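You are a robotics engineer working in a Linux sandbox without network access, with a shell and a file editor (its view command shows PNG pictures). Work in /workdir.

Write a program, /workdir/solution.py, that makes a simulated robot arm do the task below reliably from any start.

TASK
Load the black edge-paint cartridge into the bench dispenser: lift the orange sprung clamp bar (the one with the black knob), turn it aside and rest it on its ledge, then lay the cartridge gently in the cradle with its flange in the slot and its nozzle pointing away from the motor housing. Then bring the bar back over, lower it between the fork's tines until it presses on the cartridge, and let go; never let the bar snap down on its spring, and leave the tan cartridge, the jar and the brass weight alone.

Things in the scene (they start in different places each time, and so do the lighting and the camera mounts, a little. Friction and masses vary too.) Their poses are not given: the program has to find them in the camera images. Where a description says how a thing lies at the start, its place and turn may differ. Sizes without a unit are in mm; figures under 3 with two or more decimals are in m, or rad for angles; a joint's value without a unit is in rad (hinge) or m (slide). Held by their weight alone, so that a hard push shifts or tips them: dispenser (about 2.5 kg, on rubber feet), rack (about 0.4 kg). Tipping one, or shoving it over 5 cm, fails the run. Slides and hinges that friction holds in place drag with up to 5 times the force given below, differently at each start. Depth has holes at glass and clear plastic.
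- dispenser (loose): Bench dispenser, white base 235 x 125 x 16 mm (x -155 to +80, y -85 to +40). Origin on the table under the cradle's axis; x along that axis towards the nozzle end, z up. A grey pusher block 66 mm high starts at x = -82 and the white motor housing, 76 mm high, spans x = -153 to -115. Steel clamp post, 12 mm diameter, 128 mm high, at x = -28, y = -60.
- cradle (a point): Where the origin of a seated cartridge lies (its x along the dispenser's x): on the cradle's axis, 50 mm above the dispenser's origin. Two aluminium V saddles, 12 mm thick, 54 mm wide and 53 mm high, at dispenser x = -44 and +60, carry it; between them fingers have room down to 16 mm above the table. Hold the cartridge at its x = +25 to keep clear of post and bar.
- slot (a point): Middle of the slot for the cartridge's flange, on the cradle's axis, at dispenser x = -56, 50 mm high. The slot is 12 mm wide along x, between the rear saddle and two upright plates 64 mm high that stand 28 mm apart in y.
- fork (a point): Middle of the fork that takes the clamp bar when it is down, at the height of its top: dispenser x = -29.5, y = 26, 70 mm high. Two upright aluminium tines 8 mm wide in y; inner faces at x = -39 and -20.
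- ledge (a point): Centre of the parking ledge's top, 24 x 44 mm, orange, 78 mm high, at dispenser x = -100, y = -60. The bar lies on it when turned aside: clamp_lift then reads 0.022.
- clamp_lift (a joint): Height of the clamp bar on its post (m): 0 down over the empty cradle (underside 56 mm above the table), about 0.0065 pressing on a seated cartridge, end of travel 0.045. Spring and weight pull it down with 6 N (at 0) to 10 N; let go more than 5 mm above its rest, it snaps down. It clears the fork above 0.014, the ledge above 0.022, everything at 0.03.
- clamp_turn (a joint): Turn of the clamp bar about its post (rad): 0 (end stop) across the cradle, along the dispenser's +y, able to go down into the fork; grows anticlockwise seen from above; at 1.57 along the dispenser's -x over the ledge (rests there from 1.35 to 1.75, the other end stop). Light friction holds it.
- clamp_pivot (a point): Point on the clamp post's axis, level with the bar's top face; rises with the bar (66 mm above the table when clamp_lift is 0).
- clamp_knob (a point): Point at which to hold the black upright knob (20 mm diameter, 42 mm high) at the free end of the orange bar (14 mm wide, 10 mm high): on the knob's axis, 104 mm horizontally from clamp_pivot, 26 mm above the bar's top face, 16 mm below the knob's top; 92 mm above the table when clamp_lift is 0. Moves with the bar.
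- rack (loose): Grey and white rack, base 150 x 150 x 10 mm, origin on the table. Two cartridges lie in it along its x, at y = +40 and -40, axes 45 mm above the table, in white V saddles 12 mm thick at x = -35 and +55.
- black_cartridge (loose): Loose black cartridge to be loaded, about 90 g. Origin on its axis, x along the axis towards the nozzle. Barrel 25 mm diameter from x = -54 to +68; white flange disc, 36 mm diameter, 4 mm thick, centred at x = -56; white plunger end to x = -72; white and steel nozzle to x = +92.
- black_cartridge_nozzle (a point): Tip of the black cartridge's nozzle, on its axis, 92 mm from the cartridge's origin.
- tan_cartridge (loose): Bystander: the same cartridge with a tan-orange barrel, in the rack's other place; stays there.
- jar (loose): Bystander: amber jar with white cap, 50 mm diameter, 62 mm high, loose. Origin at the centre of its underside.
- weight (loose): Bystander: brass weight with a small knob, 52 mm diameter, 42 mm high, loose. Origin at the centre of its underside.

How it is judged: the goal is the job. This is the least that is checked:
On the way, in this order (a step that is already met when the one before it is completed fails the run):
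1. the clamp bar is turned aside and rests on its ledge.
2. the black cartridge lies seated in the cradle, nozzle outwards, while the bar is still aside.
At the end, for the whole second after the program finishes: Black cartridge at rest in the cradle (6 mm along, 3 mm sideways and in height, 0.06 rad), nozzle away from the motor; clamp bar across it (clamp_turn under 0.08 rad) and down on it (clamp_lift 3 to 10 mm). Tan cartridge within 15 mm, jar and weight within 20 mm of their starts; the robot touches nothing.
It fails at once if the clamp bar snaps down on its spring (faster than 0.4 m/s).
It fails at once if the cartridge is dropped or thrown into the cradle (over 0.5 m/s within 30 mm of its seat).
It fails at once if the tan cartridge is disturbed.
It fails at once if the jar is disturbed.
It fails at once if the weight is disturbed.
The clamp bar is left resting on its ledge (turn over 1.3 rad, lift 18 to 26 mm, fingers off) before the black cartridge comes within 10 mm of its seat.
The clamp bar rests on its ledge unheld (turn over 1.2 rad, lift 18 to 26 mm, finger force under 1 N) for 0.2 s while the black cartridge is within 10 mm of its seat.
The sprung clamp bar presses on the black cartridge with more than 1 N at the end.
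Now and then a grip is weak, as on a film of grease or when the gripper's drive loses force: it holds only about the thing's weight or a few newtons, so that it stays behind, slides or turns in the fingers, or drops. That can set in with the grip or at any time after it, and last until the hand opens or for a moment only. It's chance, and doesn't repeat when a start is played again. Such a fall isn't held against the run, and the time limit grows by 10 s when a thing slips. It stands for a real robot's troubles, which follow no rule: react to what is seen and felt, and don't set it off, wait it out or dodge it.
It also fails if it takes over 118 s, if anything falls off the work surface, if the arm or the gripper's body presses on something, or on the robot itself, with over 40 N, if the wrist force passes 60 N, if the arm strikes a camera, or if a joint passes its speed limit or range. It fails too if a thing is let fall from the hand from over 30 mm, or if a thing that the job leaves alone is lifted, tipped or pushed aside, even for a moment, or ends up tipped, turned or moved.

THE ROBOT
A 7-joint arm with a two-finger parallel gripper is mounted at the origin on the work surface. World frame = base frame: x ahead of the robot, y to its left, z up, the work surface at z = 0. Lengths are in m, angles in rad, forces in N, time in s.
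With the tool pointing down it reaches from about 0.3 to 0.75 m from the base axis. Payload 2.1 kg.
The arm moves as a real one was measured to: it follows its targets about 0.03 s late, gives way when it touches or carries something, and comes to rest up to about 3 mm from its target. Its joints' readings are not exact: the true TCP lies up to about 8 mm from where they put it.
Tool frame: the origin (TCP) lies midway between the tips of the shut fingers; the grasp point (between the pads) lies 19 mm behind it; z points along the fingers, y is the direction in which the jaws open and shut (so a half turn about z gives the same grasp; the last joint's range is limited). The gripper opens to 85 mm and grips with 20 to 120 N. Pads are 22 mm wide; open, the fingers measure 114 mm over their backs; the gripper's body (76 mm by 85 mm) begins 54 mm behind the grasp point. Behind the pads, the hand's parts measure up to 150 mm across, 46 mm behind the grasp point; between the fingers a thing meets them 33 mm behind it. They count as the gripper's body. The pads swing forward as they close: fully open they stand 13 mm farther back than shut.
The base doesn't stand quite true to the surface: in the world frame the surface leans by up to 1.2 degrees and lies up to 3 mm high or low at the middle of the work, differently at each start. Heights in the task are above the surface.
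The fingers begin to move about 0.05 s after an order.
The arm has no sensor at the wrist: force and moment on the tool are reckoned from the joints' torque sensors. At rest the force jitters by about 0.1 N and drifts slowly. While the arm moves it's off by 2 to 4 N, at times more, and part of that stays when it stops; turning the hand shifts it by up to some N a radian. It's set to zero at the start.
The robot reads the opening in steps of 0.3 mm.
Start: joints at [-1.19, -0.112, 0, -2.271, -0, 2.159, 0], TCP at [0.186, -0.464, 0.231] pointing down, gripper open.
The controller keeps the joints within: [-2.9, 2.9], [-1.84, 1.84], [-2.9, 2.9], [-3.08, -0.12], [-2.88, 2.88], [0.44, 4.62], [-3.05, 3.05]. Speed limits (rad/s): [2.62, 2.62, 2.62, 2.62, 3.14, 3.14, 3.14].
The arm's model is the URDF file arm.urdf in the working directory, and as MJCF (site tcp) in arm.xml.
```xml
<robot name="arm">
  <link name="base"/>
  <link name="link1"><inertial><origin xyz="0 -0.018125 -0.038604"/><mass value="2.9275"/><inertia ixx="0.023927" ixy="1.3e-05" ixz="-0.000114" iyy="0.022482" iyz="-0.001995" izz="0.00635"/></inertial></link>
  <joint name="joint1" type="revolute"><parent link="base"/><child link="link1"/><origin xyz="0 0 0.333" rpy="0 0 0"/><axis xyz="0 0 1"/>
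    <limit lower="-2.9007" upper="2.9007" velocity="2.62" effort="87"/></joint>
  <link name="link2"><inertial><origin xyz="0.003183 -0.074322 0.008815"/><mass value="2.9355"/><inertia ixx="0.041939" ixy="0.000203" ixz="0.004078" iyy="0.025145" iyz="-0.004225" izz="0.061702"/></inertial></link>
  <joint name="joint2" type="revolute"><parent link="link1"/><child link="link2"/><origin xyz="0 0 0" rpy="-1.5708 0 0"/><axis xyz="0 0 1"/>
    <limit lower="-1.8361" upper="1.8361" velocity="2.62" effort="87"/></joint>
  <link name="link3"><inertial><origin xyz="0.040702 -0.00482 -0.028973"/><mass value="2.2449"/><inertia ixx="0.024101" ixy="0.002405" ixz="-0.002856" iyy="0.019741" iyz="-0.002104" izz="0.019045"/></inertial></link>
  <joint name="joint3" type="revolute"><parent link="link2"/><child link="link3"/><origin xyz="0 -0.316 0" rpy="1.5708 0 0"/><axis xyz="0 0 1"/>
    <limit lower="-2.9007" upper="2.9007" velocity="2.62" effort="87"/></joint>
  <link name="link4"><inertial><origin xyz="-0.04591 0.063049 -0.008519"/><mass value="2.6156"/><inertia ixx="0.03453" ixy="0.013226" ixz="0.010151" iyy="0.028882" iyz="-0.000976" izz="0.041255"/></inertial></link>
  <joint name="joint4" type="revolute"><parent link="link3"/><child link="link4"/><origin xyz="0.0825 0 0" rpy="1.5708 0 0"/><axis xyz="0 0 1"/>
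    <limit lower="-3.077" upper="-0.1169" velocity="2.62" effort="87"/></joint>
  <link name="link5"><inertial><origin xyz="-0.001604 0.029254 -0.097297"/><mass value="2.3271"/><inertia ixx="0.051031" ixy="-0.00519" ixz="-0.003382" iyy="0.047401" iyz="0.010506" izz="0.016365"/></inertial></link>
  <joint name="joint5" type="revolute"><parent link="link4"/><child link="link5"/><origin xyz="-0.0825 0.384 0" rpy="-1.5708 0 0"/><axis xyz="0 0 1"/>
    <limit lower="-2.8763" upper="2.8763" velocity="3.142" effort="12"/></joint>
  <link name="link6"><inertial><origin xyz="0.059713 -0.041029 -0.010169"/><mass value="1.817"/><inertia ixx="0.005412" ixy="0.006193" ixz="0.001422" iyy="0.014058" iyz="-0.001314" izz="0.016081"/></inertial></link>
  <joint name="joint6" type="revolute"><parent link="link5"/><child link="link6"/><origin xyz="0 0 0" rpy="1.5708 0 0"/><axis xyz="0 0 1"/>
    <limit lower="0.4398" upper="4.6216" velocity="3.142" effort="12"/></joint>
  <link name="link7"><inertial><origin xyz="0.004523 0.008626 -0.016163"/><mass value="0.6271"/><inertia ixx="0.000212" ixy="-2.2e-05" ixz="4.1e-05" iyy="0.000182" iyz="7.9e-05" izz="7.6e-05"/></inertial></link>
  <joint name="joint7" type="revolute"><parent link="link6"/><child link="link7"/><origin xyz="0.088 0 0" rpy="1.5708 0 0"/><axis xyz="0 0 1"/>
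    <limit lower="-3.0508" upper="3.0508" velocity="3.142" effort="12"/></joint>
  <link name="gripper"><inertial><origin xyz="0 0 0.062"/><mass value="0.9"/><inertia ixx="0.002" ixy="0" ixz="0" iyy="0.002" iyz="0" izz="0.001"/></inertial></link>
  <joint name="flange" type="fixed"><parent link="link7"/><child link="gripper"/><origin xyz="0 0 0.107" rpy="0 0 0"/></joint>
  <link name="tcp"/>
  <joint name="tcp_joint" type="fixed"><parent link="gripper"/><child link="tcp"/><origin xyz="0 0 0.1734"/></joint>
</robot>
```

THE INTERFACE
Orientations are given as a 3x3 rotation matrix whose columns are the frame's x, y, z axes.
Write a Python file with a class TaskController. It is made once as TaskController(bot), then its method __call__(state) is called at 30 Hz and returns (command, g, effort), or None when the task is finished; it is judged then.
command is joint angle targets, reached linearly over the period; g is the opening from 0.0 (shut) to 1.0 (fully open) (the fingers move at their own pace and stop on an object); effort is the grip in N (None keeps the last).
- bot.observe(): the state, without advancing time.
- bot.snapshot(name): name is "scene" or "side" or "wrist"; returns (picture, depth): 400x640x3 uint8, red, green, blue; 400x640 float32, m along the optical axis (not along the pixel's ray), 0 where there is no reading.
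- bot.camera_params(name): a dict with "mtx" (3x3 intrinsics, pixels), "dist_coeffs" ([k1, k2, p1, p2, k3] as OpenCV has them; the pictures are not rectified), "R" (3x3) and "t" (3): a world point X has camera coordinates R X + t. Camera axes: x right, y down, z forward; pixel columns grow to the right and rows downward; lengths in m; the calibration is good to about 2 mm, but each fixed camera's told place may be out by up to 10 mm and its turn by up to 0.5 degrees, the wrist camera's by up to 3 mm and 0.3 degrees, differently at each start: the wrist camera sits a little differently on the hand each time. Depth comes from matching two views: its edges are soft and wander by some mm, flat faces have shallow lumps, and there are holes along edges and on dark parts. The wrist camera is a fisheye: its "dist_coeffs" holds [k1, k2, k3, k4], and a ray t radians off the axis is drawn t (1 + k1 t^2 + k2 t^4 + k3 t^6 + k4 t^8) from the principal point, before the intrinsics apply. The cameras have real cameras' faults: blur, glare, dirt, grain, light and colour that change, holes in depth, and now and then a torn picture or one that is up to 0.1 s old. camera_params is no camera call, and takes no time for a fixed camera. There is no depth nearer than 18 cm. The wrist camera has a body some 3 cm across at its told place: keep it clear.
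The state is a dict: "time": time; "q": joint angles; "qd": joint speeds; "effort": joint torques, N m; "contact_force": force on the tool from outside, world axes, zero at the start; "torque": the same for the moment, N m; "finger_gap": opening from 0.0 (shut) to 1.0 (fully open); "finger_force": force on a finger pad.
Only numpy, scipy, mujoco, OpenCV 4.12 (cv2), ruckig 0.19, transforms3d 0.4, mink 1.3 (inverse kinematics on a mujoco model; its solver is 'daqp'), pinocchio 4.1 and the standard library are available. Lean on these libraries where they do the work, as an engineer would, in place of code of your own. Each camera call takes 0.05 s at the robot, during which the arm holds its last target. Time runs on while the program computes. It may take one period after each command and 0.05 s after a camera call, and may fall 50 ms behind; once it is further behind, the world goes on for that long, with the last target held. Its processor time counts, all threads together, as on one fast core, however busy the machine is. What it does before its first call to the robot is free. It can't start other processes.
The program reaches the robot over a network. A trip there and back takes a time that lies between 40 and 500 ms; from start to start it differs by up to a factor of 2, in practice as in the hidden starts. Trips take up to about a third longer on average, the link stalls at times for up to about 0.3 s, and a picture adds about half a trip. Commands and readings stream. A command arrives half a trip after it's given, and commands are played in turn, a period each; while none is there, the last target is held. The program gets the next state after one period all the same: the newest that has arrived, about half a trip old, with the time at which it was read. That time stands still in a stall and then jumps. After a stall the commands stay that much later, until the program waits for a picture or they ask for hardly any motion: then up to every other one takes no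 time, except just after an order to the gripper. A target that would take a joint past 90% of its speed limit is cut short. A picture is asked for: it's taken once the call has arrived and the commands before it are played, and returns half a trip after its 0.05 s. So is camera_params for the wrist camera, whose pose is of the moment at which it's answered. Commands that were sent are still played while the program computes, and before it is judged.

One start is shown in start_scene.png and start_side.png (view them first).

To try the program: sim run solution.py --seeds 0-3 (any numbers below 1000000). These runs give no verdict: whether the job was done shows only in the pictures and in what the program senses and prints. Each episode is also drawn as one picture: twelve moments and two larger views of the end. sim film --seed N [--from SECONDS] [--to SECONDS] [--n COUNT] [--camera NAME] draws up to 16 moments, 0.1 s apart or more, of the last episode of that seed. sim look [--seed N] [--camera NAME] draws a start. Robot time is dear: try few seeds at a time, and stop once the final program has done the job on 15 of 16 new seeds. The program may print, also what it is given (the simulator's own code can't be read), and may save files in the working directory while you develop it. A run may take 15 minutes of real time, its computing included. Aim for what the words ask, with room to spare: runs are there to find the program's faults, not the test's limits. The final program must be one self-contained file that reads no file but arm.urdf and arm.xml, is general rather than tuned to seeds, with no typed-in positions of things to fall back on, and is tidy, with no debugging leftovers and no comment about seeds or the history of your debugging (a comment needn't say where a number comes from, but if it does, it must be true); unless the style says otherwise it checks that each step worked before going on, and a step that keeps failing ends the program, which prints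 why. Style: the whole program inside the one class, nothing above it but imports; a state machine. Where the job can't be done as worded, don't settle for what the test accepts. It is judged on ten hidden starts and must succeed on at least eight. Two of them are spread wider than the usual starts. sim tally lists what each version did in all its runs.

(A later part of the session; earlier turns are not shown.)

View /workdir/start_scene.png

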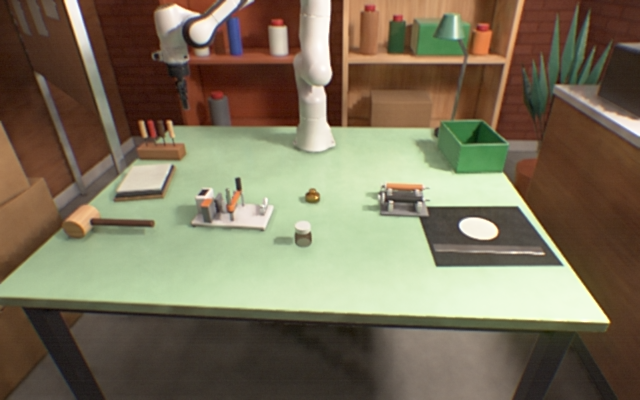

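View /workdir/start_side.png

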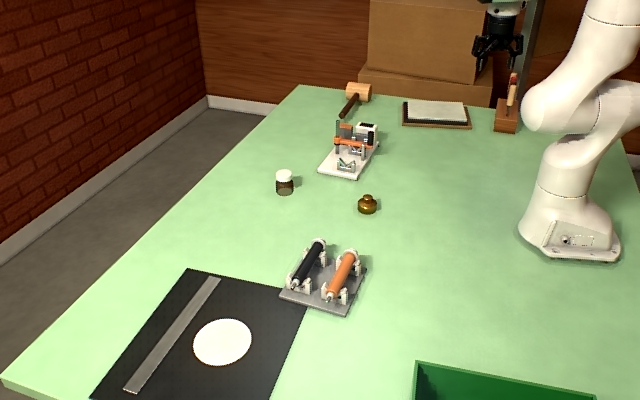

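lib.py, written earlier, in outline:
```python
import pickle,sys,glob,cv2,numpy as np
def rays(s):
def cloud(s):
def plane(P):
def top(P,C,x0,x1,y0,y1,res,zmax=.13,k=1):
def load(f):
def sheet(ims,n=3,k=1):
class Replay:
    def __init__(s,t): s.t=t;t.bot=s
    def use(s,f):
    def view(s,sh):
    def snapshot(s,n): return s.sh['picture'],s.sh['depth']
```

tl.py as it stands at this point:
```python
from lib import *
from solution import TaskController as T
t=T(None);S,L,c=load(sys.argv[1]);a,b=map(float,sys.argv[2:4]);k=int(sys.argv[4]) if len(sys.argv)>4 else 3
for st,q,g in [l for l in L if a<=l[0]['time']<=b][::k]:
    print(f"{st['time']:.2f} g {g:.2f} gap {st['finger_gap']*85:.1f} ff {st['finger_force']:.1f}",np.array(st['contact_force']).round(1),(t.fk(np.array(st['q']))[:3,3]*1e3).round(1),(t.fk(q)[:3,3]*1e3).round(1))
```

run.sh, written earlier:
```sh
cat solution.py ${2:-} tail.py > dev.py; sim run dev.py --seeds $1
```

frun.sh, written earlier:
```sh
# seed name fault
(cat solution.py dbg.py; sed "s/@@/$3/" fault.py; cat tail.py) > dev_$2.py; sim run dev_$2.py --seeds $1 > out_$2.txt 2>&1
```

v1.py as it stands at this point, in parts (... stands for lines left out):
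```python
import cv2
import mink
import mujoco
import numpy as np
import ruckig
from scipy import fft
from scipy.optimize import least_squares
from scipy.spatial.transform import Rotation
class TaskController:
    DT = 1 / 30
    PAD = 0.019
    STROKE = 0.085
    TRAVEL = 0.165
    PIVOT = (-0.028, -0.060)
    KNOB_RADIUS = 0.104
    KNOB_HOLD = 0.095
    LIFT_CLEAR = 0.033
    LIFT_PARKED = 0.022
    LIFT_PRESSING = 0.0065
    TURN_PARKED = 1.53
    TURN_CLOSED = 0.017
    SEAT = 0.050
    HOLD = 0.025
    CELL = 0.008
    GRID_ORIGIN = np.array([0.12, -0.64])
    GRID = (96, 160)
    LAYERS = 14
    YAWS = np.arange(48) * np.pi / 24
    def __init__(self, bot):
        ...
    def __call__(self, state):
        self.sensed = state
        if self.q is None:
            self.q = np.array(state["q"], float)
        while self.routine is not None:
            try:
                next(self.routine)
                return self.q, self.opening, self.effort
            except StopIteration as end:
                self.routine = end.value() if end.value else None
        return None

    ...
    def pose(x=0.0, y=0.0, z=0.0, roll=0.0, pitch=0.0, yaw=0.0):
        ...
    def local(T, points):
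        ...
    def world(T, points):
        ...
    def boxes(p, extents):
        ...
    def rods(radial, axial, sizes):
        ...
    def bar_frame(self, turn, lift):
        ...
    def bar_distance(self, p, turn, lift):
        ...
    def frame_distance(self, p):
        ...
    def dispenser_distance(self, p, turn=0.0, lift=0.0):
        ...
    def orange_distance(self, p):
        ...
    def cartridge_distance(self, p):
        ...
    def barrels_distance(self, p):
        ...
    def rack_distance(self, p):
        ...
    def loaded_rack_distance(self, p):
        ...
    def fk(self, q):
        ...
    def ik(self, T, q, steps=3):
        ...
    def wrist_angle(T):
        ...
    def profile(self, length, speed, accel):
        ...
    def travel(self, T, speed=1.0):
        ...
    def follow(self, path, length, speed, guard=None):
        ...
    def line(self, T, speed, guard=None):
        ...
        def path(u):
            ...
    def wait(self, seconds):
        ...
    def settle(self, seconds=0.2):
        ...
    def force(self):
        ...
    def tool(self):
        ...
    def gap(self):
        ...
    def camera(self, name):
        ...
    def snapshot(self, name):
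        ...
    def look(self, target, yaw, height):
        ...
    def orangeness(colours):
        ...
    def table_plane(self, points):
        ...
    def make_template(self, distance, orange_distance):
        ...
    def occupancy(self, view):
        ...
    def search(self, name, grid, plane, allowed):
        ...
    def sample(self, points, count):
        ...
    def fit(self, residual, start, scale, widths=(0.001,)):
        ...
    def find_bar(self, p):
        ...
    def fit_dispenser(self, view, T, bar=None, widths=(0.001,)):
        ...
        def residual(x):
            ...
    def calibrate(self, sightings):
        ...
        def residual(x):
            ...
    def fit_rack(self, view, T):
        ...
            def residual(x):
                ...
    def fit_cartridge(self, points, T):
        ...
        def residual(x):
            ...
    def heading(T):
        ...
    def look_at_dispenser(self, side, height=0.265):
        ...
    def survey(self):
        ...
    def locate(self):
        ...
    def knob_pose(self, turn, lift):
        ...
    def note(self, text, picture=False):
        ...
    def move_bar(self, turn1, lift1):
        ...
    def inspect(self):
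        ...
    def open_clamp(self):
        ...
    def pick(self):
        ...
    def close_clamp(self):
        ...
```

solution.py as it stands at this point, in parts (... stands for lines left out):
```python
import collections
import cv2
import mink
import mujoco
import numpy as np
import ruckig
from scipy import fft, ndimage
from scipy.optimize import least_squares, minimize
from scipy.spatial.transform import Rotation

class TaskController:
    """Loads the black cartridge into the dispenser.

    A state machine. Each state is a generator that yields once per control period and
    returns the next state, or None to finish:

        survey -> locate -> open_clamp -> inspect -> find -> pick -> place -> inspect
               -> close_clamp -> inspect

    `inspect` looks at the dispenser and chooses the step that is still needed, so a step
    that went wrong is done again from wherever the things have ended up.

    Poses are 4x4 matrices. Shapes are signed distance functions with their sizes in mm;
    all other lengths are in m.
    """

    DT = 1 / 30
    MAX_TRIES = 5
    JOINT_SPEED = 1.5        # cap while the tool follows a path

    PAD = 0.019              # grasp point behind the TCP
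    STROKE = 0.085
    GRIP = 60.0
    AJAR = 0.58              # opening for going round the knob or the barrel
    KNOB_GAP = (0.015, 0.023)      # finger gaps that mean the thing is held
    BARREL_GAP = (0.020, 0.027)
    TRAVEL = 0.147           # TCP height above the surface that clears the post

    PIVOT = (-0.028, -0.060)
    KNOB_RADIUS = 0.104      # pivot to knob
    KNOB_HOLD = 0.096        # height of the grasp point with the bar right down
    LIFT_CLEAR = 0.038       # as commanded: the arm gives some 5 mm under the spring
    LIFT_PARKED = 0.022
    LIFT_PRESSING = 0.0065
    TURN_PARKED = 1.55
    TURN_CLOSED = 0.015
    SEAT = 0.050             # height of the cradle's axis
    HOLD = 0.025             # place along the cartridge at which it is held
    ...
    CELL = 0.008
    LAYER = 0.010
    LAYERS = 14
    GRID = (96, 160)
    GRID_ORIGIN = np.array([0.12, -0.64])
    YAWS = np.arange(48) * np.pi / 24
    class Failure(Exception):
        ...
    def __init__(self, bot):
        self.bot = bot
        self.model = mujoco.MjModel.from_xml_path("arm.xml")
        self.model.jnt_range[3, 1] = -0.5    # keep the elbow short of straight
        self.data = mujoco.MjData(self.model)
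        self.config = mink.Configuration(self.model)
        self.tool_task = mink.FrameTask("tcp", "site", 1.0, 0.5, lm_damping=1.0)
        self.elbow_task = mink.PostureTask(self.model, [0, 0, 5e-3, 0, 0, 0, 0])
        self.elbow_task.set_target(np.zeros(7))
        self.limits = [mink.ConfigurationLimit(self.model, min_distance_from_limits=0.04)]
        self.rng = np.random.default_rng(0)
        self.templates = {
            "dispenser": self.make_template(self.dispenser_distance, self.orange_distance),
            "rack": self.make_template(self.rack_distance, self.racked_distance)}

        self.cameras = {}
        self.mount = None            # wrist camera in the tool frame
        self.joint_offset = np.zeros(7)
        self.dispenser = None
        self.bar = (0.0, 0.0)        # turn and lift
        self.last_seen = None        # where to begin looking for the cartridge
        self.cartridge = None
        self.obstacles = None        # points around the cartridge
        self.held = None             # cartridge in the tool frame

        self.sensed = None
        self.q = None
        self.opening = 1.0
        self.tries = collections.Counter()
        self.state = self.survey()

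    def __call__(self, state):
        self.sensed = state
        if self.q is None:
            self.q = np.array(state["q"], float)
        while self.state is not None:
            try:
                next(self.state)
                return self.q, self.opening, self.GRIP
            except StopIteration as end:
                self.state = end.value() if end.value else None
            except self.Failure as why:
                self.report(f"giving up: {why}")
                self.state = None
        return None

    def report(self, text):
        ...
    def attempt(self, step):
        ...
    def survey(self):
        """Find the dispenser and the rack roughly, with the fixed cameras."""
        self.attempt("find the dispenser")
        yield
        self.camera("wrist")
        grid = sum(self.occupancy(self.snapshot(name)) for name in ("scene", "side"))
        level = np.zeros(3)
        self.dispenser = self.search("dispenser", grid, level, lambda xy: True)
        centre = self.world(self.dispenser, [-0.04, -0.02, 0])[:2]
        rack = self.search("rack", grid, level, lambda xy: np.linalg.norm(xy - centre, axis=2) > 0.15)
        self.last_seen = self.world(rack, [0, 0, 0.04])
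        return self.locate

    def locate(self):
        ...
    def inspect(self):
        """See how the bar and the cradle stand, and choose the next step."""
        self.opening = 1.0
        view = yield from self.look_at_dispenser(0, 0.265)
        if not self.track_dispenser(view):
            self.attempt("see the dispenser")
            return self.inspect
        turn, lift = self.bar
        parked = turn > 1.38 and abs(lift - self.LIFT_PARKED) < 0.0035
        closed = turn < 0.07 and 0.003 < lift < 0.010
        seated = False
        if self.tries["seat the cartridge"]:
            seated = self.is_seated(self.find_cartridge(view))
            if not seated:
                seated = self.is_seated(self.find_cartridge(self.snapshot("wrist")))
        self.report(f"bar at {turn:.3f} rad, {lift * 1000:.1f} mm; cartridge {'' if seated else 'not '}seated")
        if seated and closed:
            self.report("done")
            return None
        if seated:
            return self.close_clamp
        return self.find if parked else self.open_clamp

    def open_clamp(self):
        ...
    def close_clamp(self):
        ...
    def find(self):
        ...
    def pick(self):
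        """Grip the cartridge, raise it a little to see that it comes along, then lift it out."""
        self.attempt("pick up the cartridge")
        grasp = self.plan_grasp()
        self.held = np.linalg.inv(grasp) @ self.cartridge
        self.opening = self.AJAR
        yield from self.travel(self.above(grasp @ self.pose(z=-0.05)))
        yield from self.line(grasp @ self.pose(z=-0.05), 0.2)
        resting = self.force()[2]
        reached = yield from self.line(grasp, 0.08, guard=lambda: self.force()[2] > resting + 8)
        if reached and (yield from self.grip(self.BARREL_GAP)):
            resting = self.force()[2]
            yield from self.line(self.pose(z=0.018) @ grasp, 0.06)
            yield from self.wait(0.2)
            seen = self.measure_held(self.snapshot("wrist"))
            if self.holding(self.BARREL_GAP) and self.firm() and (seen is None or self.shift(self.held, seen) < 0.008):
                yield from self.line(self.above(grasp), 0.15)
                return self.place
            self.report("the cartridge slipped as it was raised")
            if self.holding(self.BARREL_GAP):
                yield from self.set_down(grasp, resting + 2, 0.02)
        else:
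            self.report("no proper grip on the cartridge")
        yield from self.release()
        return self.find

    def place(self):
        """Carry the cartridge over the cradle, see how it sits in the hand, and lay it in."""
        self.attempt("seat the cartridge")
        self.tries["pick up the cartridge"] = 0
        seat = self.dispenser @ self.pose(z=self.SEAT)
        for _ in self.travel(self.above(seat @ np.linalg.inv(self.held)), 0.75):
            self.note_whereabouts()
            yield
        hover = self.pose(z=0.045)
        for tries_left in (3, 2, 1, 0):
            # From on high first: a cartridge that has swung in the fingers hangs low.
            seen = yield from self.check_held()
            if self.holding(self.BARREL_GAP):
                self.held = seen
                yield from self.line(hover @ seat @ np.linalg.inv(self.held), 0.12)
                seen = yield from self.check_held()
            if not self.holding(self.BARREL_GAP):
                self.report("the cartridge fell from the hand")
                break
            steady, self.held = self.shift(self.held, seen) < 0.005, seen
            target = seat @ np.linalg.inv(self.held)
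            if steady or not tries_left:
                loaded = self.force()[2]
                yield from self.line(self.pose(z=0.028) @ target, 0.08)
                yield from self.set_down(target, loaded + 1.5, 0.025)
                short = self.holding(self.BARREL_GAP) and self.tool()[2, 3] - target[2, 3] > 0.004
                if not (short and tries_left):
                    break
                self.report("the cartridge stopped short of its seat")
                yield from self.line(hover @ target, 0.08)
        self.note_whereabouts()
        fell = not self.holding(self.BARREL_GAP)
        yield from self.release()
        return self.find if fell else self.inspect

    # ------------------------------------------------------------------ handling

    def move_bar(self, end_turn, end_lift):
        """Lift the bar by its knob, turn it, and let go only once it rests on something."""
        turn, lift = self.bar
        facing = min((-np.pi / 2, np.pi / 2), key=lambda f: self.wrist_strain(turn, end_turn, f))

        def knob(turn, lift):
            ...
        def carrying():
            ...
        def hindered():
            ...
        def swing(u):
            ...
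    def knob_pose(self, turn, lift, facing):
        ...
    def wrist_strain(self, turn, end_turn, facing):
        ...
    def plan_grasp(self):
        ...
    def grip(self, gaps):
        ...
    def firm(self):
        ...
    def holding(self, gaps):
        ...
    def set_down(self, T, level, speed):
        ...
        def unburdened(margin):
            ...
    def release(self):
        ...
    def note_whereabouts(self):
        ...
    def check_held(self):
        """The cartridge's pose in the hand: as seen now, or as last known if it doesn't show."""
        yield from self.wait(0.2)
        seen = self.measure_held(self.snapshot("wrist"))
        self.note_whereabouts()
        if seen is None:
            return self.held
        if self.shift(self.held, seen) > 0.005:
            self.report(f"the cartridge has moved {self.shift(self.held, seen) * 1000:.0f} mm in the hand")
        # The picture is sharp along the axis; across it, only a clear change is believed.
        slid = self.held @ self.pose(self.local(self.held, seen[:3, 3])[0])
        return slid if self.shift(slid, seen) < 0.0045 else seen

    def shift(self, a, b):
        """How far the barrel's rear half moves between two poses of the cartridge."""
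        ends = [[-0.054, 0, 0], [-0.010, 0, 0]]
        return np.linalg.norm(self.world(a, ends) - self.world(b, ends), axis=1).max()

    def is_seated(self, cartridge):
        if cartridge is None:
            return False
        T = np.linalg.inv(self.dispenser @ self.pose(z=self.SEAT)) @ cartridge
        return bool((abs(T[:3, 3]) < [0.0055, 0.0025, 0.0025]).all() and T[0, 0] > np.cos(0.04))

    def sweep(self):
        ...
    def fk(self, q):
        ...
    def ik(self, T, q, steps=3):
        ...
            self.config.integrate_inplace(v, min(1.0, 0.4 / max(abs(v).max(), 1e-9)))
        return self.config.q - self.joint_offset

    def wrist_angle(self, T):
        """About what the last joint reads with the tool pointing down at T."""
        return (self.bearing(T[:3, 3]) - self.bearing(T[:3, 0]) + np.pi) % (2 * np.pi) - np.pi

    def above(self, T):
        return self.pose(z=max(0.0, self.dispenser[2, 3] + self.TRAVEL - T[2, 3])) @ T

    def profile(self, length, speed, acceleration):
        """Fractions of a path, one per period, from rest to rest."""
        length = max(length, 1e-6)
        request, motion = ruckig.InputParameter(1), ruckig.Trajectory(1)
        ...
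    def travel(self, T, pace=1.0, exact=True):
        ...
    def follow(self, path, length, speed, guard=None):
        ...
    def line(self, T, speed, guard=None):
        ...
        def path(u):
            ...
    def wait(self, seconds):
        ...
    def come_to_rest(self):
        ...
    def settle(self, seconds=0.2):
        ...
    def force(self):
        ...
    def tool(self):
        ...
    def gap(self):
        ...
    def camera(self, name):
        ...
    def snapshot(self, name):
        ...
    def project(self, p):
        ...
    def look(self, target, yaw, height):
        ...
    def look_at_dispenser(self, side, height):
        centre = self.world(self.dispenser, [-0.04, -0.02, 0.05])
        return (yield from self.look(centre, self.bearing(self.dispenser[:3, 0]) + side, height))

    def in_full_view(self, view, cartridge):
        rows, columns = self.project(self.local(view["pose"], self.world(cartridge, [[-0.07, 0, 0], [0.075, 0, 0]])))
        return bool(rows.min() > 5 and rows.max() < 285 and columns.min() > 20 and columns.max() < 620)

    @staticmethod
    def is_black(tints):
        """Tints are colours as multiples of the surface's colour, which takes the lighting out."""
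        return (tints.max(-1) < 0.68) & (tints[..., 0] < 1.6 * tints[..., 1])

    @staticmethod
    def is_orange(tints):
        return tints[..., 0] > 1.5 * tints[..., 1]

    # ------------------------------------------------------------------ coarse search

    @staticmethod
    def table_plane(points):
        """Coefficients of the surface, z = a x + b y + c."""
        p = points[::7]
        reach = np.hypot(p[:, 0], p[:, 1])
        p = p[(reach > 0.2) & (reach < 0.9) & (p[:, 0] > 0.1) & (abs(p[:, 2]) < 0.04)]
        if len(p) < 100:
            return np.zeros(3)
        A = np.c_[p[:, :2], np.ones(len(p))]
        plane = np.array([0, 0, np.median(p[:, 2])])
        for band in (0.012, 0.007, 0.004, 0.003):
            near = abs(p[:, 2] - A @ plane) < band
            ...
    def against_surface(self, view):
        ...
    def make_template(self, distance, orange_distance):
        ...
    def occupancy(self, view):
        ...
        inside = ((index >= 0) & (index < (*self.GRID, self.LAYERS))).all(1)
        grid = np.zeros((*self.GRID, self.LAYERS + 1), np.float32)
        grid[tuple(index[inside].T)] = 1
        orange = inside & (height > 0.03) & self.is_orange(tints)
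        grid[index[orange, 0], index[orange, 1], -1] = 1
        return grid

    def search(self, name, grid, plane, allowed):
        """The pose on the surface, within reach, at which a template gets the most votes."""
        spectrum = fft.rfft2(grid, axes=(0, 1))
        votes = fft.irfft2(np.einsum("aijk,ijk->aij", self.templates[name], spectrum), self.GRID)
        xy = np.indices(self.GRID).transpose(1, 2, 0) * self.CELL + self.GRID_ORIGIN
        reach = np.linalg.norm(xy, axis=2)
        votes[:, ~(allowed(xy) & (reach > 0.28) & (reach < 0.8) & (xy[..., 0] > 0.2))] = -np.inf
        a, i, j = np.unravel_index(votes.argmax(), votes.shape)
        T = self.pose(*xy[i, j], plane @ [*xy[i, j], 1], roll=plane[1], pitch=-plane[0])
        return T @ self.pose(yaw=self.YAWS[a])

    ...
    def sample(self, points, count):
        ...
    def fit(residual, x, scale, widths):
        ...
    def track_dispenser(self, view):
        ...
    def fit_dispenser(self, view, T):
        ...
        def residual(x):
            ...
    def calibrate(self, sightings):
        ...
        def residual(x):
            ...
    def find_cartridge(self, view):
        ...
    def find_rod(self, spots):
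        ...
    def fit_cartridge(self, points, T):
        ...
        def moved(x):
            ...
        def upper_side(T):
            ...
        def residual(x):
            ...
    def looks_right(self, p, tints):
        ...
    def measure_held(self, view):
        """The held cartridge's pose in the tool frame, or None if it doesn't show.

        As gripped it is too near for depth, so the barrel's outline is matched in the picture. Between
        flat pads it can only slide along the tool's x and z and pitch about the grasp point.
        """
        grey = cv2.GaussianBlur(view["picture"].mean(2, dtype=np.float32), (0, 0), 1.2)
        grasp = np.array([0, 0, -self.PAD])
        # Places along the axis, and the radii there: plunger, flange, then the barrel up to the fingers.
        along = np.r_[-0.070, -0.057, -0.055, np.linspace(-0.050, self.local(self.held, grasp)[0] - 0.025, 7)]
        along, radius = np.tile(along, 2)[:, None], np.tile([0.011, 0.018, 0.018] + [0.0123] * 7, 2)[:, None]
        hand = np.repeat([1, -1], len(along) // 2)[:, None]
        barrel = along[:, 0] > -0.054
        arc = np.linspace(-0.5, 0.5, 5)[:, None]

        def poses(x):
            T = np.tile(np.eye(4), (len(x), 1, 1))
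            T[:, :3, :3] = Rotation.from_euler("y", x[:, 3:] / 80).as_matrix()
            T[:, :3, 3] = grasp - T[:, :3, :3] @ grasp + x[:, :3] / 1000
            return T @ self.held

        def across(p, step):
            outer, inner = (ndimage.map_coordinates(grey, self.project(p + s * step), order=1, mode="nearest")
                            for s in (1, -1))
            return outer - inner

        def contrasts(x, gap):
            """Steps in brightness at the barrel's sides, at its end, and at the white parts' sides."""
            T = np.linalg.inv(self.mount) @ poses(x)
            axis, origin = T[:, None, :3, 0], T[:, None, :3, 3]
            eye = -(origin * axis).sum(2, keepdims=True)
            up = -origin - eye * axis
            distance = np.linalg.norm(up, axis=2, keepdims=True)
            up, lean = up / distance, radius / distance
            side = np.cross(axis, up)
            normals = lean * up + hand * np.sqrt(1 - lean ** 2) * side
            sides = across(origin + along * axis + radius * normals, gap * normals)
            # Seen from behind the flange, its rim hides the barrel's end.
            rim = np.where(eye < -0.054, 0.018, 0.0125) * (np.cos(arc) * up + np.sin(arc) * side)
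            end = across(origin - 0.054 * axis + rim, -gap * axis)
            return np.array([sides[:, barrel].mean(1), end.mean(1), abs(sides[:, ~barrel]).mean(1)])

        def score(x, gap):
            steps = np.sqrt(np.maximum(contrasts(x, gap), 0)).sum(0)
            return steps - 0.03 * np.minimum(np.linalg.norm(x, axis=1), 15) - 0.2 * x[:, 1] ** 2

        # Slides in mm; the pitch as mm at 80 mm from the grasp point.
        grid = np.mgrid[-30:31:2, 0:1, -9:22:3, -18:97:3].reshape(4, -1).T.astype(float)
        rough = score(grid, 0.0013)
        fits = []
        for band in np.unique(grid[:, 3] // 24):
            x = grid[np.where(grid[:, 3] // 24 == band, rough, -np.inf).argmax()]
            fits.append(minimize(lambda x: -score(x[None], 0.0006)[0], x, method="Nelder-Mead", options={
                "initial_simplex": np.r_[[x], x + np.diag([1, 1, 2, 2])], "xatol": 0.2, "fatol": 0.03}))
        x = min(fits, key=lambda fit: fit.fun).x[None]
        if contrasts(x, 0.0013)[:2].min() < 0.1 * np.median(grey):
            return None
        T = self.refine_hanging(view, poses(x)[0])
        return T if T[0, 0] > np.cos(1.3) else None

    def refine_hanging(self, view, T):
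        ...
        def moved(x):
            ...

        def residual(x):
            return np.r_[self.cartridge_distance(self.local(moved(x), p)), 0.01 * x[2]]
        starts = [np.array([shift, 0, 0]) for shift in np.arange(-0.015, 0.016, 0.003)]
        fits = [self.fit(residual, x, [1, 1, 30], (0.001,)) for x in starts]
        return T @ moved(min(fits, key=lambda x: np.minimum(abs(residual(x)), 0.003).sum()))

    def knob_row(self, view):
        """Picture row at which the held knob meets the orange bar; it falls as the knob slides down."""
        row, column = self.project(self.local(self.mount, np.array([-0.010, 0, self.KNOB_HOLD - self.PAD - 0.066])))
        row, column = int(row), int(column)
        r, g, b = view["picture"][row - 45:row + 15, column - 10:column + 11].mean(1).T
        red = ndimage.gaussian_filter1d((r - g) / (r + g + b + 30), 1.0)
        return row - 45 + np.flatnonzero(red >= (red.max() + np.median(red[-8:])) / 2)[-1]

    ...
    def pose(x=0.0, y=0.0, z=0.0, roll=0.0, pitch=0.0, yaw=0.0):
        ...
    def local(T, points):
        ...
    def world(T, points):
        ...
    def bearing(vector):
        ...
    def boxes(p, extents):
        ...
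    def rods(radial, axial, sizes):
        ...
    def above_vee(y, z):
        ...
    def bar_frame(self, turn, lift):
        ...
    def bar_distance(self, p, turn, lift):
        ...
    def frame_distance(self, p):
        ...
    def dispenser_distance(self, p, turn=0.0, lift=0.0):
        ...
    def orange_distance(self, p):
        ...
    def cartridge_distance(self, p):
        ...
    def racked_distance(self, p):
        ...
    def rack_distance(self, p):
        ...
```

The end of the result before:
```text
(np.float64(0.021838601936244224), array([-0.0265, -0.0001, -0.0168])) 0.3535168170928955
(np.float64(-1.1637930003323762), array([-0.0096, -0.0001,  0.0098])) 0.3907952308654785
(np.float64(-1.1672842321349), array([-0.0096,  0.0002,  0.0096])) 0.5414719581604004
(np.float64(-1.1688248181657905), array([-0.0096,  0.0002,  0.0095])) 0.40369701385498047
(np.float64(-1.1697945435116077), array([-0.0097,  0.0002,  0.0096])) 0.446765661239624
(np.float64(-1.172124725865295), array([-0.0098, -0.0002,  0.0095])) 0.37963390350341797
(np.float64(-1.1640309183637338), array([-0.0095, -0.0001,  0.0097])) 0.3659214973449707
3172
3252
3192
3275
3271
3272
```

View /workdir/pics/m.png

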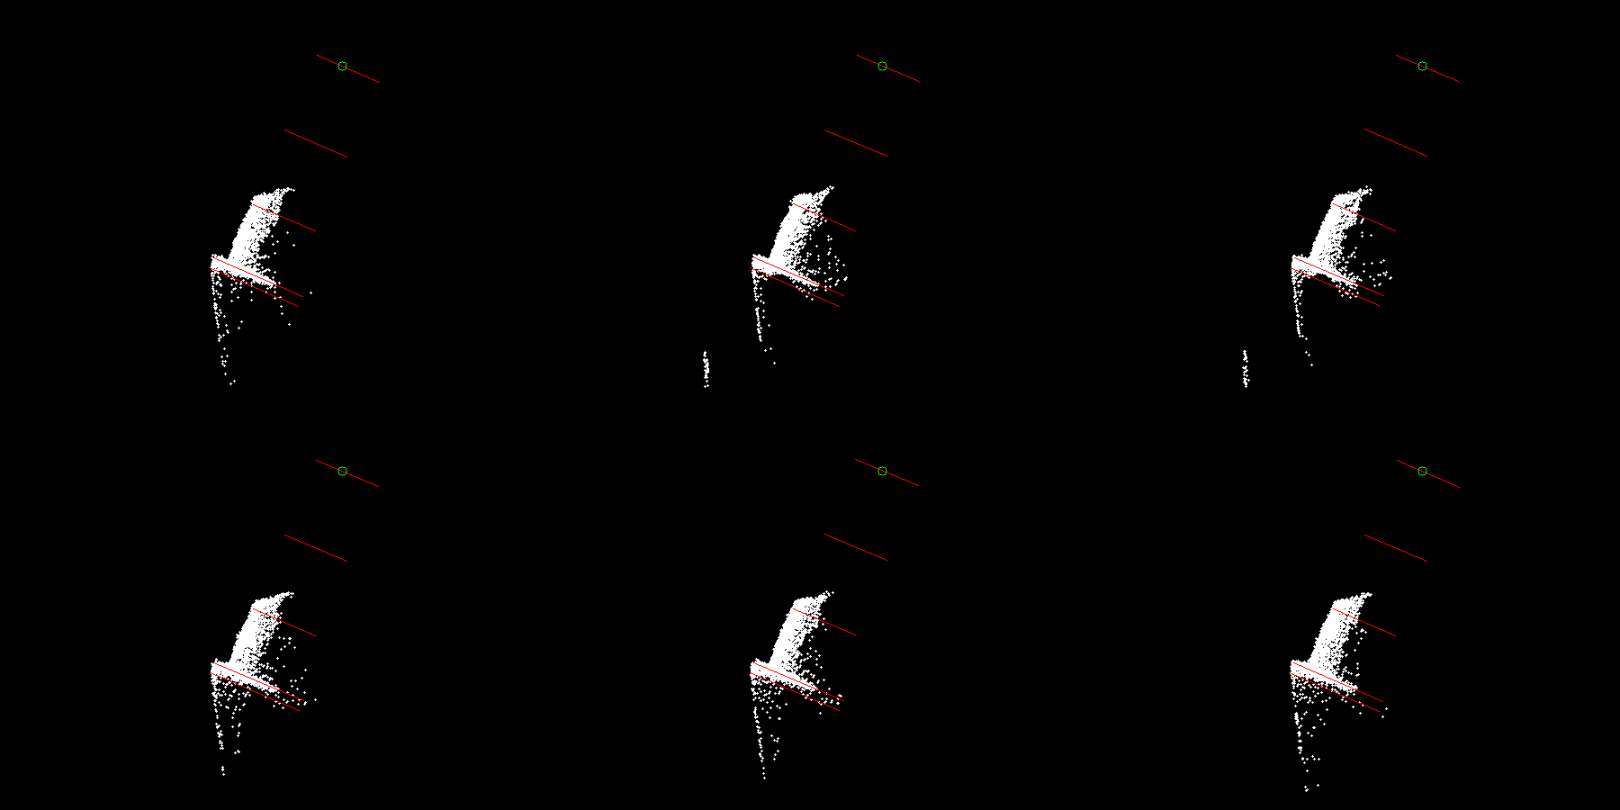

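```bash
cd /workdir; bash frun.sh 18 a "('place',0.5,.5,24.82)" & bash frun.sh 19 b "('open_clamp',1.2,.25,20.3)" & bash frun.sh 20 c "('open_clamp',3.3,99,20.0)" & wait; cat out_[a-c].txt
```

```text
seed 18: stopped at 34.24 s: the force at the wrist passed 60 N (34.24 s, 1.17 s of it while the program computed)
  peaks (forces smoothed over 0.04 s; joint_speed as a share of its limit): {'wrist_N': 60.23, 'joint_speed': 0.63}
  printed:
    data/r_1799215907_30788.pkl
       4.2 s  disp [0.506 0.001 0.009] yaw 1.15 rack [0.59 0.22 0.04]
      12.3 s  row 252 F [ 0.6 -3.4 -0. ] gap 18.0 ff 59
      14.2 s  row 251 F [ 2.7 -3.8 -9.4] gap 18.0 ff 59
      18.8 s  down True over 6.6 cmd -2.0 err [-0.8 -0.6 -0. ]
      22.1 s  bar at 1.542 rad, 21.4 mm; cartridge not seated
      24.4 s  cart [203.8  34.2  44.6] ax [0.756 0.654 0.005] n 4795 tint [0.31 0.25 0.29]
      29.9 s  held [-1.   0.2 -2.  -1.   0.2 -1.6] gap 23.1 ff 59
      32.1 s  fault over
      33.0 s  held None gap 23.4 ff 59
seed 18 drawn, picture: /workdir/pics/film_24_18.png
1 run
seed 19: ran (65.68 s, 1.72 s of it while the program computed)
  peaks (forces smoothed over 0.04 s; joint_speed as a share of its limit): {'wrist_N': 12.34, 'joint_speed': 0.64}
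  printed:
    data/r_1799215907_30792.pkl
       4.2 s  disp [ 0.607 -0.065  0.004] yaw 1.14 rack [0.54 0.17 0.04]
      12.5 s  row 253 F [ 0.6 -0.3 -1. ] gap 18.4 ff 59
      13.4 s  fault over
      14.4 s  row 220 F [-1.2  1.3 -0.9] gap 0.0 ff 0
      14.4 s  the bar did not come along with the hand
      17.8 s  bar at 0.013 rad, 0.2 mm; cartridge not seated
      21.8 s  row 252 F [ 1.   0.4 -1.9] gap 18.4 ff 59
      23.6 s  row 251 F [  3.   -0.3 -10.5] gap 18.4 ff 59
      28.2 s  down True over 7.6 cmd -2.0 err [-0.8 -0.2  0.3]
      31.4 s  bar at 1.537 rad, 21.8 mm; cartridge not seated
      33.7 s  cart [164.9 200.4  45. ] ax [1.    0.014 0.006] n 4783 tint [0.21 0.18 0.2 ]
      39.0 s  held [ 0.  -0.1  0.1 -0.  -0.1  0.5] gap 23.1 ff 59
      42.1 s  held [ 0.1 -0.1  1.1  0.1 -0.1  1.7] gap 23.1 ff 59
      43.9 s  held [-0.2 -0.3  1.8 -0.2 -0.3  1.8] gap 23.1 ff 59
      46.8 s  down True over 3.7 cmd -2.0 err [-0.5 -0.6 -0.4]
      50.1 s  cart [ 0.4  0.4 50.3] ax [1.    0.003 0.004] n 4692 tint [0.28 0.23 0.28]
      50.1 s  bar at 1.537 rad, 21.7 mm; cartridge seated
      53.5 s  row 253 F [ 1.4 -1.1 -1.2] gap 18.4 ff 59
      55.0 s  row 252 F [  3.1  -0.5 -10.2] gap 18.4 ff 59
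      60.2 s  down True over 5.2 cmd -2.0 err [-0.8 -0.7 -1. ]
      64.1 s  cart [ 0.8 -0.3 50.1] ax [1.    0.    0.004] n 3489 tint [0.27 0.22 0.27]
      64.1 s  bar at 0.005 rad, 6.4 mm; cartridge seated
      64.1 s  done
seed 19 drawn, picture: /workdir/pics/film_25_19.png
1 run
seed 20: ran (62.84 s, 1.66 s of it while the program computed)
  peaks (forces smoothed over 0.04 s; joint_speed as a share of its limit): {'wrist_N': 10.5, 'joint_speed': 0.63}
  printed:
    data/r_1799215907_30789.pkl
       3.6 s  disp [ 0.55  -0.068  0.01 ] yaw 1.51 rack [0.45 0.18 0.04]
      11.1 s  row 248 F [-3.1 -2.5 -0. ] gap 18.0 ff 59
      12.9 s  row 247 F [-1.3 -2.5 -9. ] gap 18.0 ff 59
      14.9 s  the bar did not come along with the hand
      14.9 s  fault over
      17.4 s  bar at 0.872 rad, 7.5 mm; cartridge not seated
      20.6 s  row 247 F [-2.5 -4.9  0.1] gap 18.4 ff 59
      22.2 s  row 247 F [-0.5 -5.  -8.9] gap 18.0 ff 59
      25.5 s  down True over 4.7 cmd -2.0 err [-1.2  0.6 -0.5]
      28.4 s  bar at 1.542 rad, 21.5 mm; cartridge not seated
      30.8 s  cart [245.2  78.2  43.5] ax [0.959 0.285 0.004] n 4160 tint [0.18 0.15 0.18]
      35.0 s  the grip is weak
      37.7 s  held [-1.6  0.1 -1.3 -1.6  0.1 -1.1] gap 23.1 ff 59
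      40.9 s  held [-1.6 -0.1 -0.3 -1.6 -0.1 -0.2] gap 23.1 ff 59
      42.6 s  held [-0.1 -0.2 -0.1 -0.1 -0.2 -0. ] gap 23.1 ff 59
      45.3 s  down True over 5.5 cmd -2.0 err [-0.5 -0.6 -0.8]
      48.4 s  cart [ 0.2 -0.1 50. ] ax [ 1.    -0.001  0.001] n 4401 tint [0.22 0.18 0.2 ]
      48.4 s  bar at 1.538 rad, 21.6 mm; cartridge seated
      51.5 s  row 247 F [ 0.6 -7.  -0. ] gap 18.4 ff 59
      52.7 s  row 247 F [ 1.9 -7.8 -8.6] gap 18.4 ff 59
      57.8 s  down True over 2.2 cmd -2.0 err [ 0.7 -0.2 -2.1]
      61.3 s  cart [ 0.4 -0.  49.8] ax [ 1.    -0.003  0.002] n 3545 tint [0.19 0.15 0.17]
      61.3 s  bar at 0.006 rad, 6.0 mm; cartridge seated
      61.3 s  done
seed 20 drawn, picture: /workdir/pics/film_23_20.png
1 run
```

```bash
cd /workdir; cat > t12.py <<'E'
from lib import *
from solution import TaskController as T
t=T(None);R=Replay(t);S=R.use('data/r_1799215907_30788.pkl');s=S[-1];v=R.view(s);t.held=s['held'];t.bar=s['bar']
P=v['points'];p=t.local(t.tool(),P);p=p[(abs(p[:,1])<.019)&(p[:,2]<.1)];im=np.zeros((400,640,3),'uint8')
for a in p*3000: cv2.circle(im,(int(380+a[0]),int(130+a[2])),1,(255,255,255),-1)
cv2.circle(im,(380,130-57),5,(0,255,0))
d=cv2.applyColorMap(np.clip((s['depth']-.17)/.17*255,0,255).astype('uint8'),cv2.COLORMAP_TURBO)[...,::-1].copy(); d[s['depth']==0]=0
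sheet([s['picture'],d,im],3)
o=t.refine_hanging
def f(v,T): print('colour',np.arctan2(T[2,0],T[0,0]),T[:3,3]);T=o(v,T);print('depth',np.arctan2(T[2,0],T[0,0]),T[:3,3]);return T
t.refine_hanging=f;print(t.measure_held(v))
E
python t12.py; python tl.py data/r_1799215907_30788.pkl 33 35 2
```

View /workdir/pics/m.png

```text
colour -0.6421129110723754 [ 0.0202 -0.0007  0.0057]
depth -1.6861746772380128 [-0.0101 -0.0007 -0.0109]
None
```

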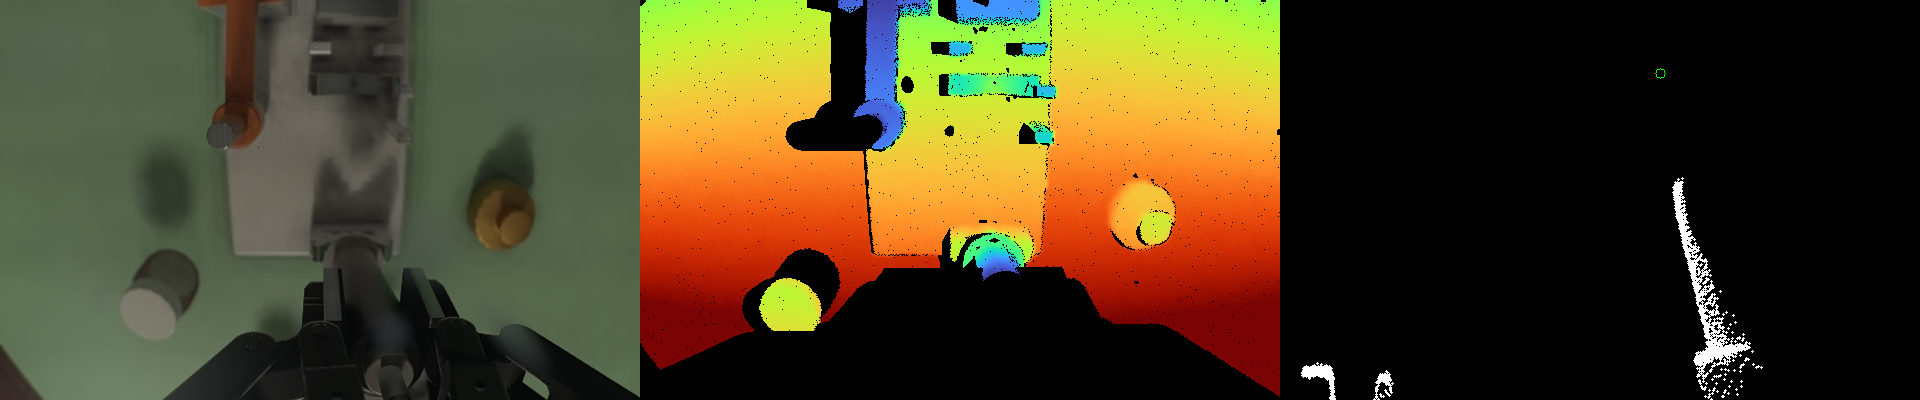

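```bash
cd /workdir; python - <<'E'
s=open('solution.py').read()
def rep(a,b):
    global s
    assert s.count(a)==1,a
    s=s.replace(a,b)
a=s.index("    def place(self):");b=s.index("    # ------------------------------------------------------------------ handling")
s=s[:a]+'''    def carry(self):
        self.attempt("seat the cartridge")
        self.tries["pick up the cartridge"] = self.tries["line up"] = 0
        for _ in self.travel(self.above(self.seat() @ np.linalg.inv(self.held), self.CARRY), 0.75):
            self.note_whereabouts()
            yield
        return self.place

    def place(self):
        """See how the cartridge sits in the hand, from on high and just over the cradle; lay it in."""
        self.tries["line up"] += 1
        hover = self.pose(z=0.045) @ self.seat()
        for last_look in (False, True):
            seen = yield from self.check_held()
            if not self.holding(self.BARREL_GAP):
                self.report("the cartridge fell from the hand")
                yield from self.release()
                return self.find
            if seen is None:
                self.report("the cartridge is in the hand but does not show: taken to hang down")
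                self.held = self.swung(1.8, self.HOLD)
                return self.lay_down
            steady, self.held = self.shift(self.held, seen) < 0.005, seen
            if abs(self.droop(seen)) > 0.45 or self.tries["line up"] > 3:
                return self.lay_down
            if not last_look:
                yield from self.line(hover @ np.linalg.inv(self.held), 0.12)
        if not steady:
            return self.place

        target, loaded = self.seat() @ np.linalg.inv(self.held), self.force()[2]
        yield from self.line(self.pose(z=0.028) @ target, 0.08)
        yield from self.set_down(target, loaded + 1.5, 0.025)
        if self.holding(self.BARREL_GAP) and self.tool()[2, 3] - target[2, 3] > 0.004:
            self.report("the cartridge stopped short of its seat")
            yield from self.line(hover @ np.linalg.inv(self.held), 0.08)
            return self.place
        yield from self.release()
        return self.inspect

    def lay_down(self):
        """Lay a cartridge that has swung in the fingers on the table, to grip it afresh.

        The hand leans so that the low end lands at a slant. The table then turns the
        cartridge level between the eased fingers as the hand sinks and straightens.
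        """
        self.report("laying the cartridge down to grip it again")
        droop = self.droop(self.held)
        lean = np.clip(droop - np.clip(droop, -0.7, 0.7), -1.1, 1.1)
        spot = self.free_spot()

        def hand(ahead, height, lean):
            return spot @ self.pose(np.sign(droop) * ahead, 0, height, np.pi, lean) @ self.pose(z=self.PAD)

        def jammed():
            return self.force()[2] > free + 15

        yield from self.line(self.above(self.fk(self.q), self.CARRY), 0.15)
        yield from self.travel(hand(-0.05, self.CARRY + self.PAD, 0), 0.6)
        yield from self.line(hand(-0.05, 0.13, lean), 0.13)
        free, self.effort = self.force()[2], self.GRIP_EASY
        if (yield from self.line(hand(0.015, 0.06, lean), 0.05, jammed)):
            yield from self.line(hand(0.025, 0.025, 0), 0.09 if lean else 0.04, jammed)
        yield from self.settle()
        self.last_seen = self.world(spot, [0, 0, 0.04])
        yield from self.release()
        self.effort = self.GRIP
        return self.find

'''+s[b:]
rep('''                yield from self.line(self.above(grasp), 0.15)
                return self.place''','''                yield from self.line(self.above(grasp, self.CARRY), 0.18)
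                return self.carry''')
rep('''    def above(self, T):
        return self.pose(z=max(0.0, self.dispenser[2, 3] + self.TRAVEL - T[2, 3])) @ T''','''    def above(self, T, height=TRAVEL):
        return self.pose(z=max(0.0, self.dispenser[2, 3] + height - T[2, 3])) @ T''')
rep('''that clears the post
''','''that clears the post
    CARRY = 0.180            # the same with room for a cartridge that swings down
''')
rep("    GRIP = 60.0\n","    GRIP = 60.0\n    GRIP_EASY = 20.0         # lets the cartridge be turned between the pads\n")
rep("return self.q, self.opening, self.GRIP","return self.q, self.opening, self.effort")
rep("        self.opening = 1.0\n        self.tries =","        self.opening, self.effort = 1.0, self.GRIP\n        self.tries =")
rep("        self.last_seen = None ","        self.occupied = None         # grid cells in which something stood at the start\n        self.last_seen = None ")
rep("        level = np.zeros(3)\n","        self.occupied = grid[..., 2:self.LAYERS].any(2)\n        level = np.zeros(3)\n")
rep('''        xy = np.indices(self.GRID).transpose(1, 2, 0) * self.CELL + self.GRID_ORIGIN
        reach = np.linalg.norm(xy, axis=2)
        votes''','''        xy = self.cell_centres()
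        reach = np.linalg.norm(xy, axis=2)
        votes''')
rep('''    def search(self''','''    def cell_centres(self):
        return np.indices(self.GRID).transpose(1, 2, 0) * self.CELL + self.GRID_ORIGIN

    def free_spot(self):
        """A pose on the surface near the dispenser, in easy reach, with room all round it."""
        xy = self.cell_centres()
        room = ndimage.distance_transform_edt(~self.occupied) * self.CELL
        reach = np.linalg.norm(xy, axis=2)
        cost = np.linalg.norm(xy - self.dispenser[:2, 3], axis=2) + 20 * np.maximum(0.12 - room, 0)
        cost[(reach < 0.34) | (reach > 0.68) | (xy[..., 0] < 0.25)] = np.inf
        x, y = xy[np.unravel_index(cost.argmin(), cost.shape)]
        along, across, _ = self.local(self.dispenser, [x, y, self.dispenser[2, 3]])
        return self.dispenser @ self.pose(along, across)

    def search(self''')
rep('''        """The cartridge's pose in the hand: as seen now, or as last known if it doesn't show."""
        yield from self.wait(0.2)
        seen = self.measure_held(self.snapshot("wrist"))
        self.note_whereabouts()
        if seen is None:
            return self.held
''','''        """The cartridge's pose in the hand as seen now, or None if it doesn't show."""
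        for _ in range(2):
            yield from self.wait(0.2)
            view = self.snapshot("wrist")
            self.note_whereabouts()
            if not self.holding(self.BARREL_GAP):
                return None
            seen = self.measure_hanging(view)
            if seen is None:
                seen = self.measure_held(view)
            if seen is not None:
                break
        else:
            return None
''')
rep('''    def is_seated(self, cartridge):''','''    @staticmethod
    def droop(held):
        """Angle by which a held cartridge has swung, flange down."""
        return np.arctan2(-held[2, 0], held[0, 0])

    def swung(self, droop, along, across=0.0):
        """The pose in the hand of a cartridge that is gripped at `along` and droops."""
        return self.pose(z=-self.PAD, roll=np.pi, pitch=droop) @ self.pose(-along, 0, across)

    def seat(self):
        return self.dispenser @ self.pose(z=self.SEAT)

    def is_seated(self, cartridge):''')
rep("np.linalg.inv(self.dispenser @ self.pose(z=self.SEAT)) @ cartridge","np.linalg.inv(self.seat()) @ cartridge")
a=s.index("        T = self.refine_hanging");b=s.index("    def knob_row")
s=s[:a]+'''        return poses(x)[0]

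    def measure_hanging(self, view):
        """The pose in the hand of a cartridge that hangs down into the depth range, or None."""
        points = view["points"][view["smooth"]]
        p = self.local(view["pose"] @ np.linalg.inv(self.mount), points)
        below = (abs(p[:, 0] + 0.02) < 0.07) & (abs(p[:, 1]) < 0.019) & (p[:, 2] < 0.12)
        d = self.local(self.dispenser, points[below])
        p = p[below][np.minimum(self.dispenser_distance(d, *self.bar), d[:, 2]) > 0.006]
        if len(p) < 200:
            return None
        p = self.sample(p, 400)

        def residual(x):
            return np.r_[self.cartridge_distance(self.local(self.swung(*x), p)), 0.3 * x[2]]
        starts = [(droop, along, 0) for droop in np.arange(0.6, 2.3, 0.07) for along in np.arange(0.01, 0.068, 0.004)]
        start = min(starts, key=lambda x: np.minimum(abs(residual(x)), 0.005).sum())
        x = self.fit(residual, start, [30, 1, 1], (0.003, 0.001))
        return self.swung(*x) if np.mean(abs(residual(x)) < 0.002) > 0.5 else None

'''+s[b:]
rep('''        survey -> locate -> open_clamp -> inspect -> find -> pick -> place -> inspect
               -> close_clamp -> inspect
''','''        survey -> locate -> open_clamp -> inspect -> find -> pick -> carry -> place
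               -> inspect -> close_clamp -> inspect
''')
rep('''    that went wrong is done again from wherever the things have ended up.
''','''    that went wrong is done again from wherever the things have ended up. A cartridge that
    falls goes back to `find`; one that swings in the fingers goes there by way of `lay_down`.
''')
open('solution.py','w').write(s)
E
cat > t13.py <<'E'
from lib import *
from solution import TaskController as T
t=T(None);R=Replay(t);ims=[]
for f in sorted(glob.glob('data/r_1799215[0259]*')):
    S=R.use(f)
    if len(S)<10: continue
    g=sum(t.occupancy(R.view(s)) for s in S[:2]);t.occupied=g[...,2:14].any(2);t.dispenser=S[5]['dispenser'];sp=t.free_spot()
    from scipy import ndimage
    ij=np.rint((sp[:2,3]-t.GRID_ORIGIN)/t.CELL).astype(int);print(sp[:3,3].round(2),round(ndimage.distance_transform_edt(~t.occupied)[tuple(ij)]*8),end=' ')
    im=np.dstack([t.occupied*255]*3).astype('uint8');cv2.circle(im,(int(ij[1]),int(ij[0])),15,(255,0,0));ims.append(im)
    n=0
    for s in S[7:]:
        if .02<s['gap']<.026:
            n+=1
            if n==1: continue
            v=R.view(s);t.bar=s['bar'];t.held=s['held'];h=t.measure_hanging(v);print('-' if h is None else (round(t.droop(h),2),t.local(h,np.array([0,0,-.019])).round(3)),end=' ')
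    print()
sheet(ims,4,2)
E
python t13.py
```

View /workdir/pics/m.png

```text
[ 0.34 -0.02  0.01] 115 - - 
[ 0.34 -0.06  0.01] 119 - - 
[ 0.38 -0.03  0.  ] 120 - - 
[ 0.31  0.16 -0.  ] 120 - - 
[ 0.34 -0.07  0.01] 120 (np.float64(2.85), array([ 0.015,  0.   , -0.089])) - - - - 
[ 0.36 -0.06  0.01] 121 - - 
[ 0.43 -0.09  0.  ] 122 - - - 
[ 0.38 -0.09  0.01] 122 - - 
[ 0.63 -0.22  0.  ] 121 - - - - - 
[ 0.5  -0.36  0.01] 120 - - 
[0.31 0.16 0.  ] 120 (np.float64(1.15), array([0.026, 0.   , 0.003])) (np.float64(1.17), array([ 0.026, -0.   ,  0.003])) (np.float64(1.17), array([ 0.026, -0.   ,  0.002])) (np.float64(1.16), array([0.026, 0.   , 0.003])) (np.float64(1.18), array([ 0.026, -0.   ,  0.002])) (np.float64(1.16), array([ 0.026, -0.   ,  0.003])) 
[ 0.38 -0.14  0.  ] 121 - - - 
[0.34 0.23 0.01] 120 (np.float64(1.79), array([0.041, 0.   , 0.008])) 
[0.65 0.2  0.01] 120 - - 
[ 0.28 -0.2  -0.  ] 120 - -
```

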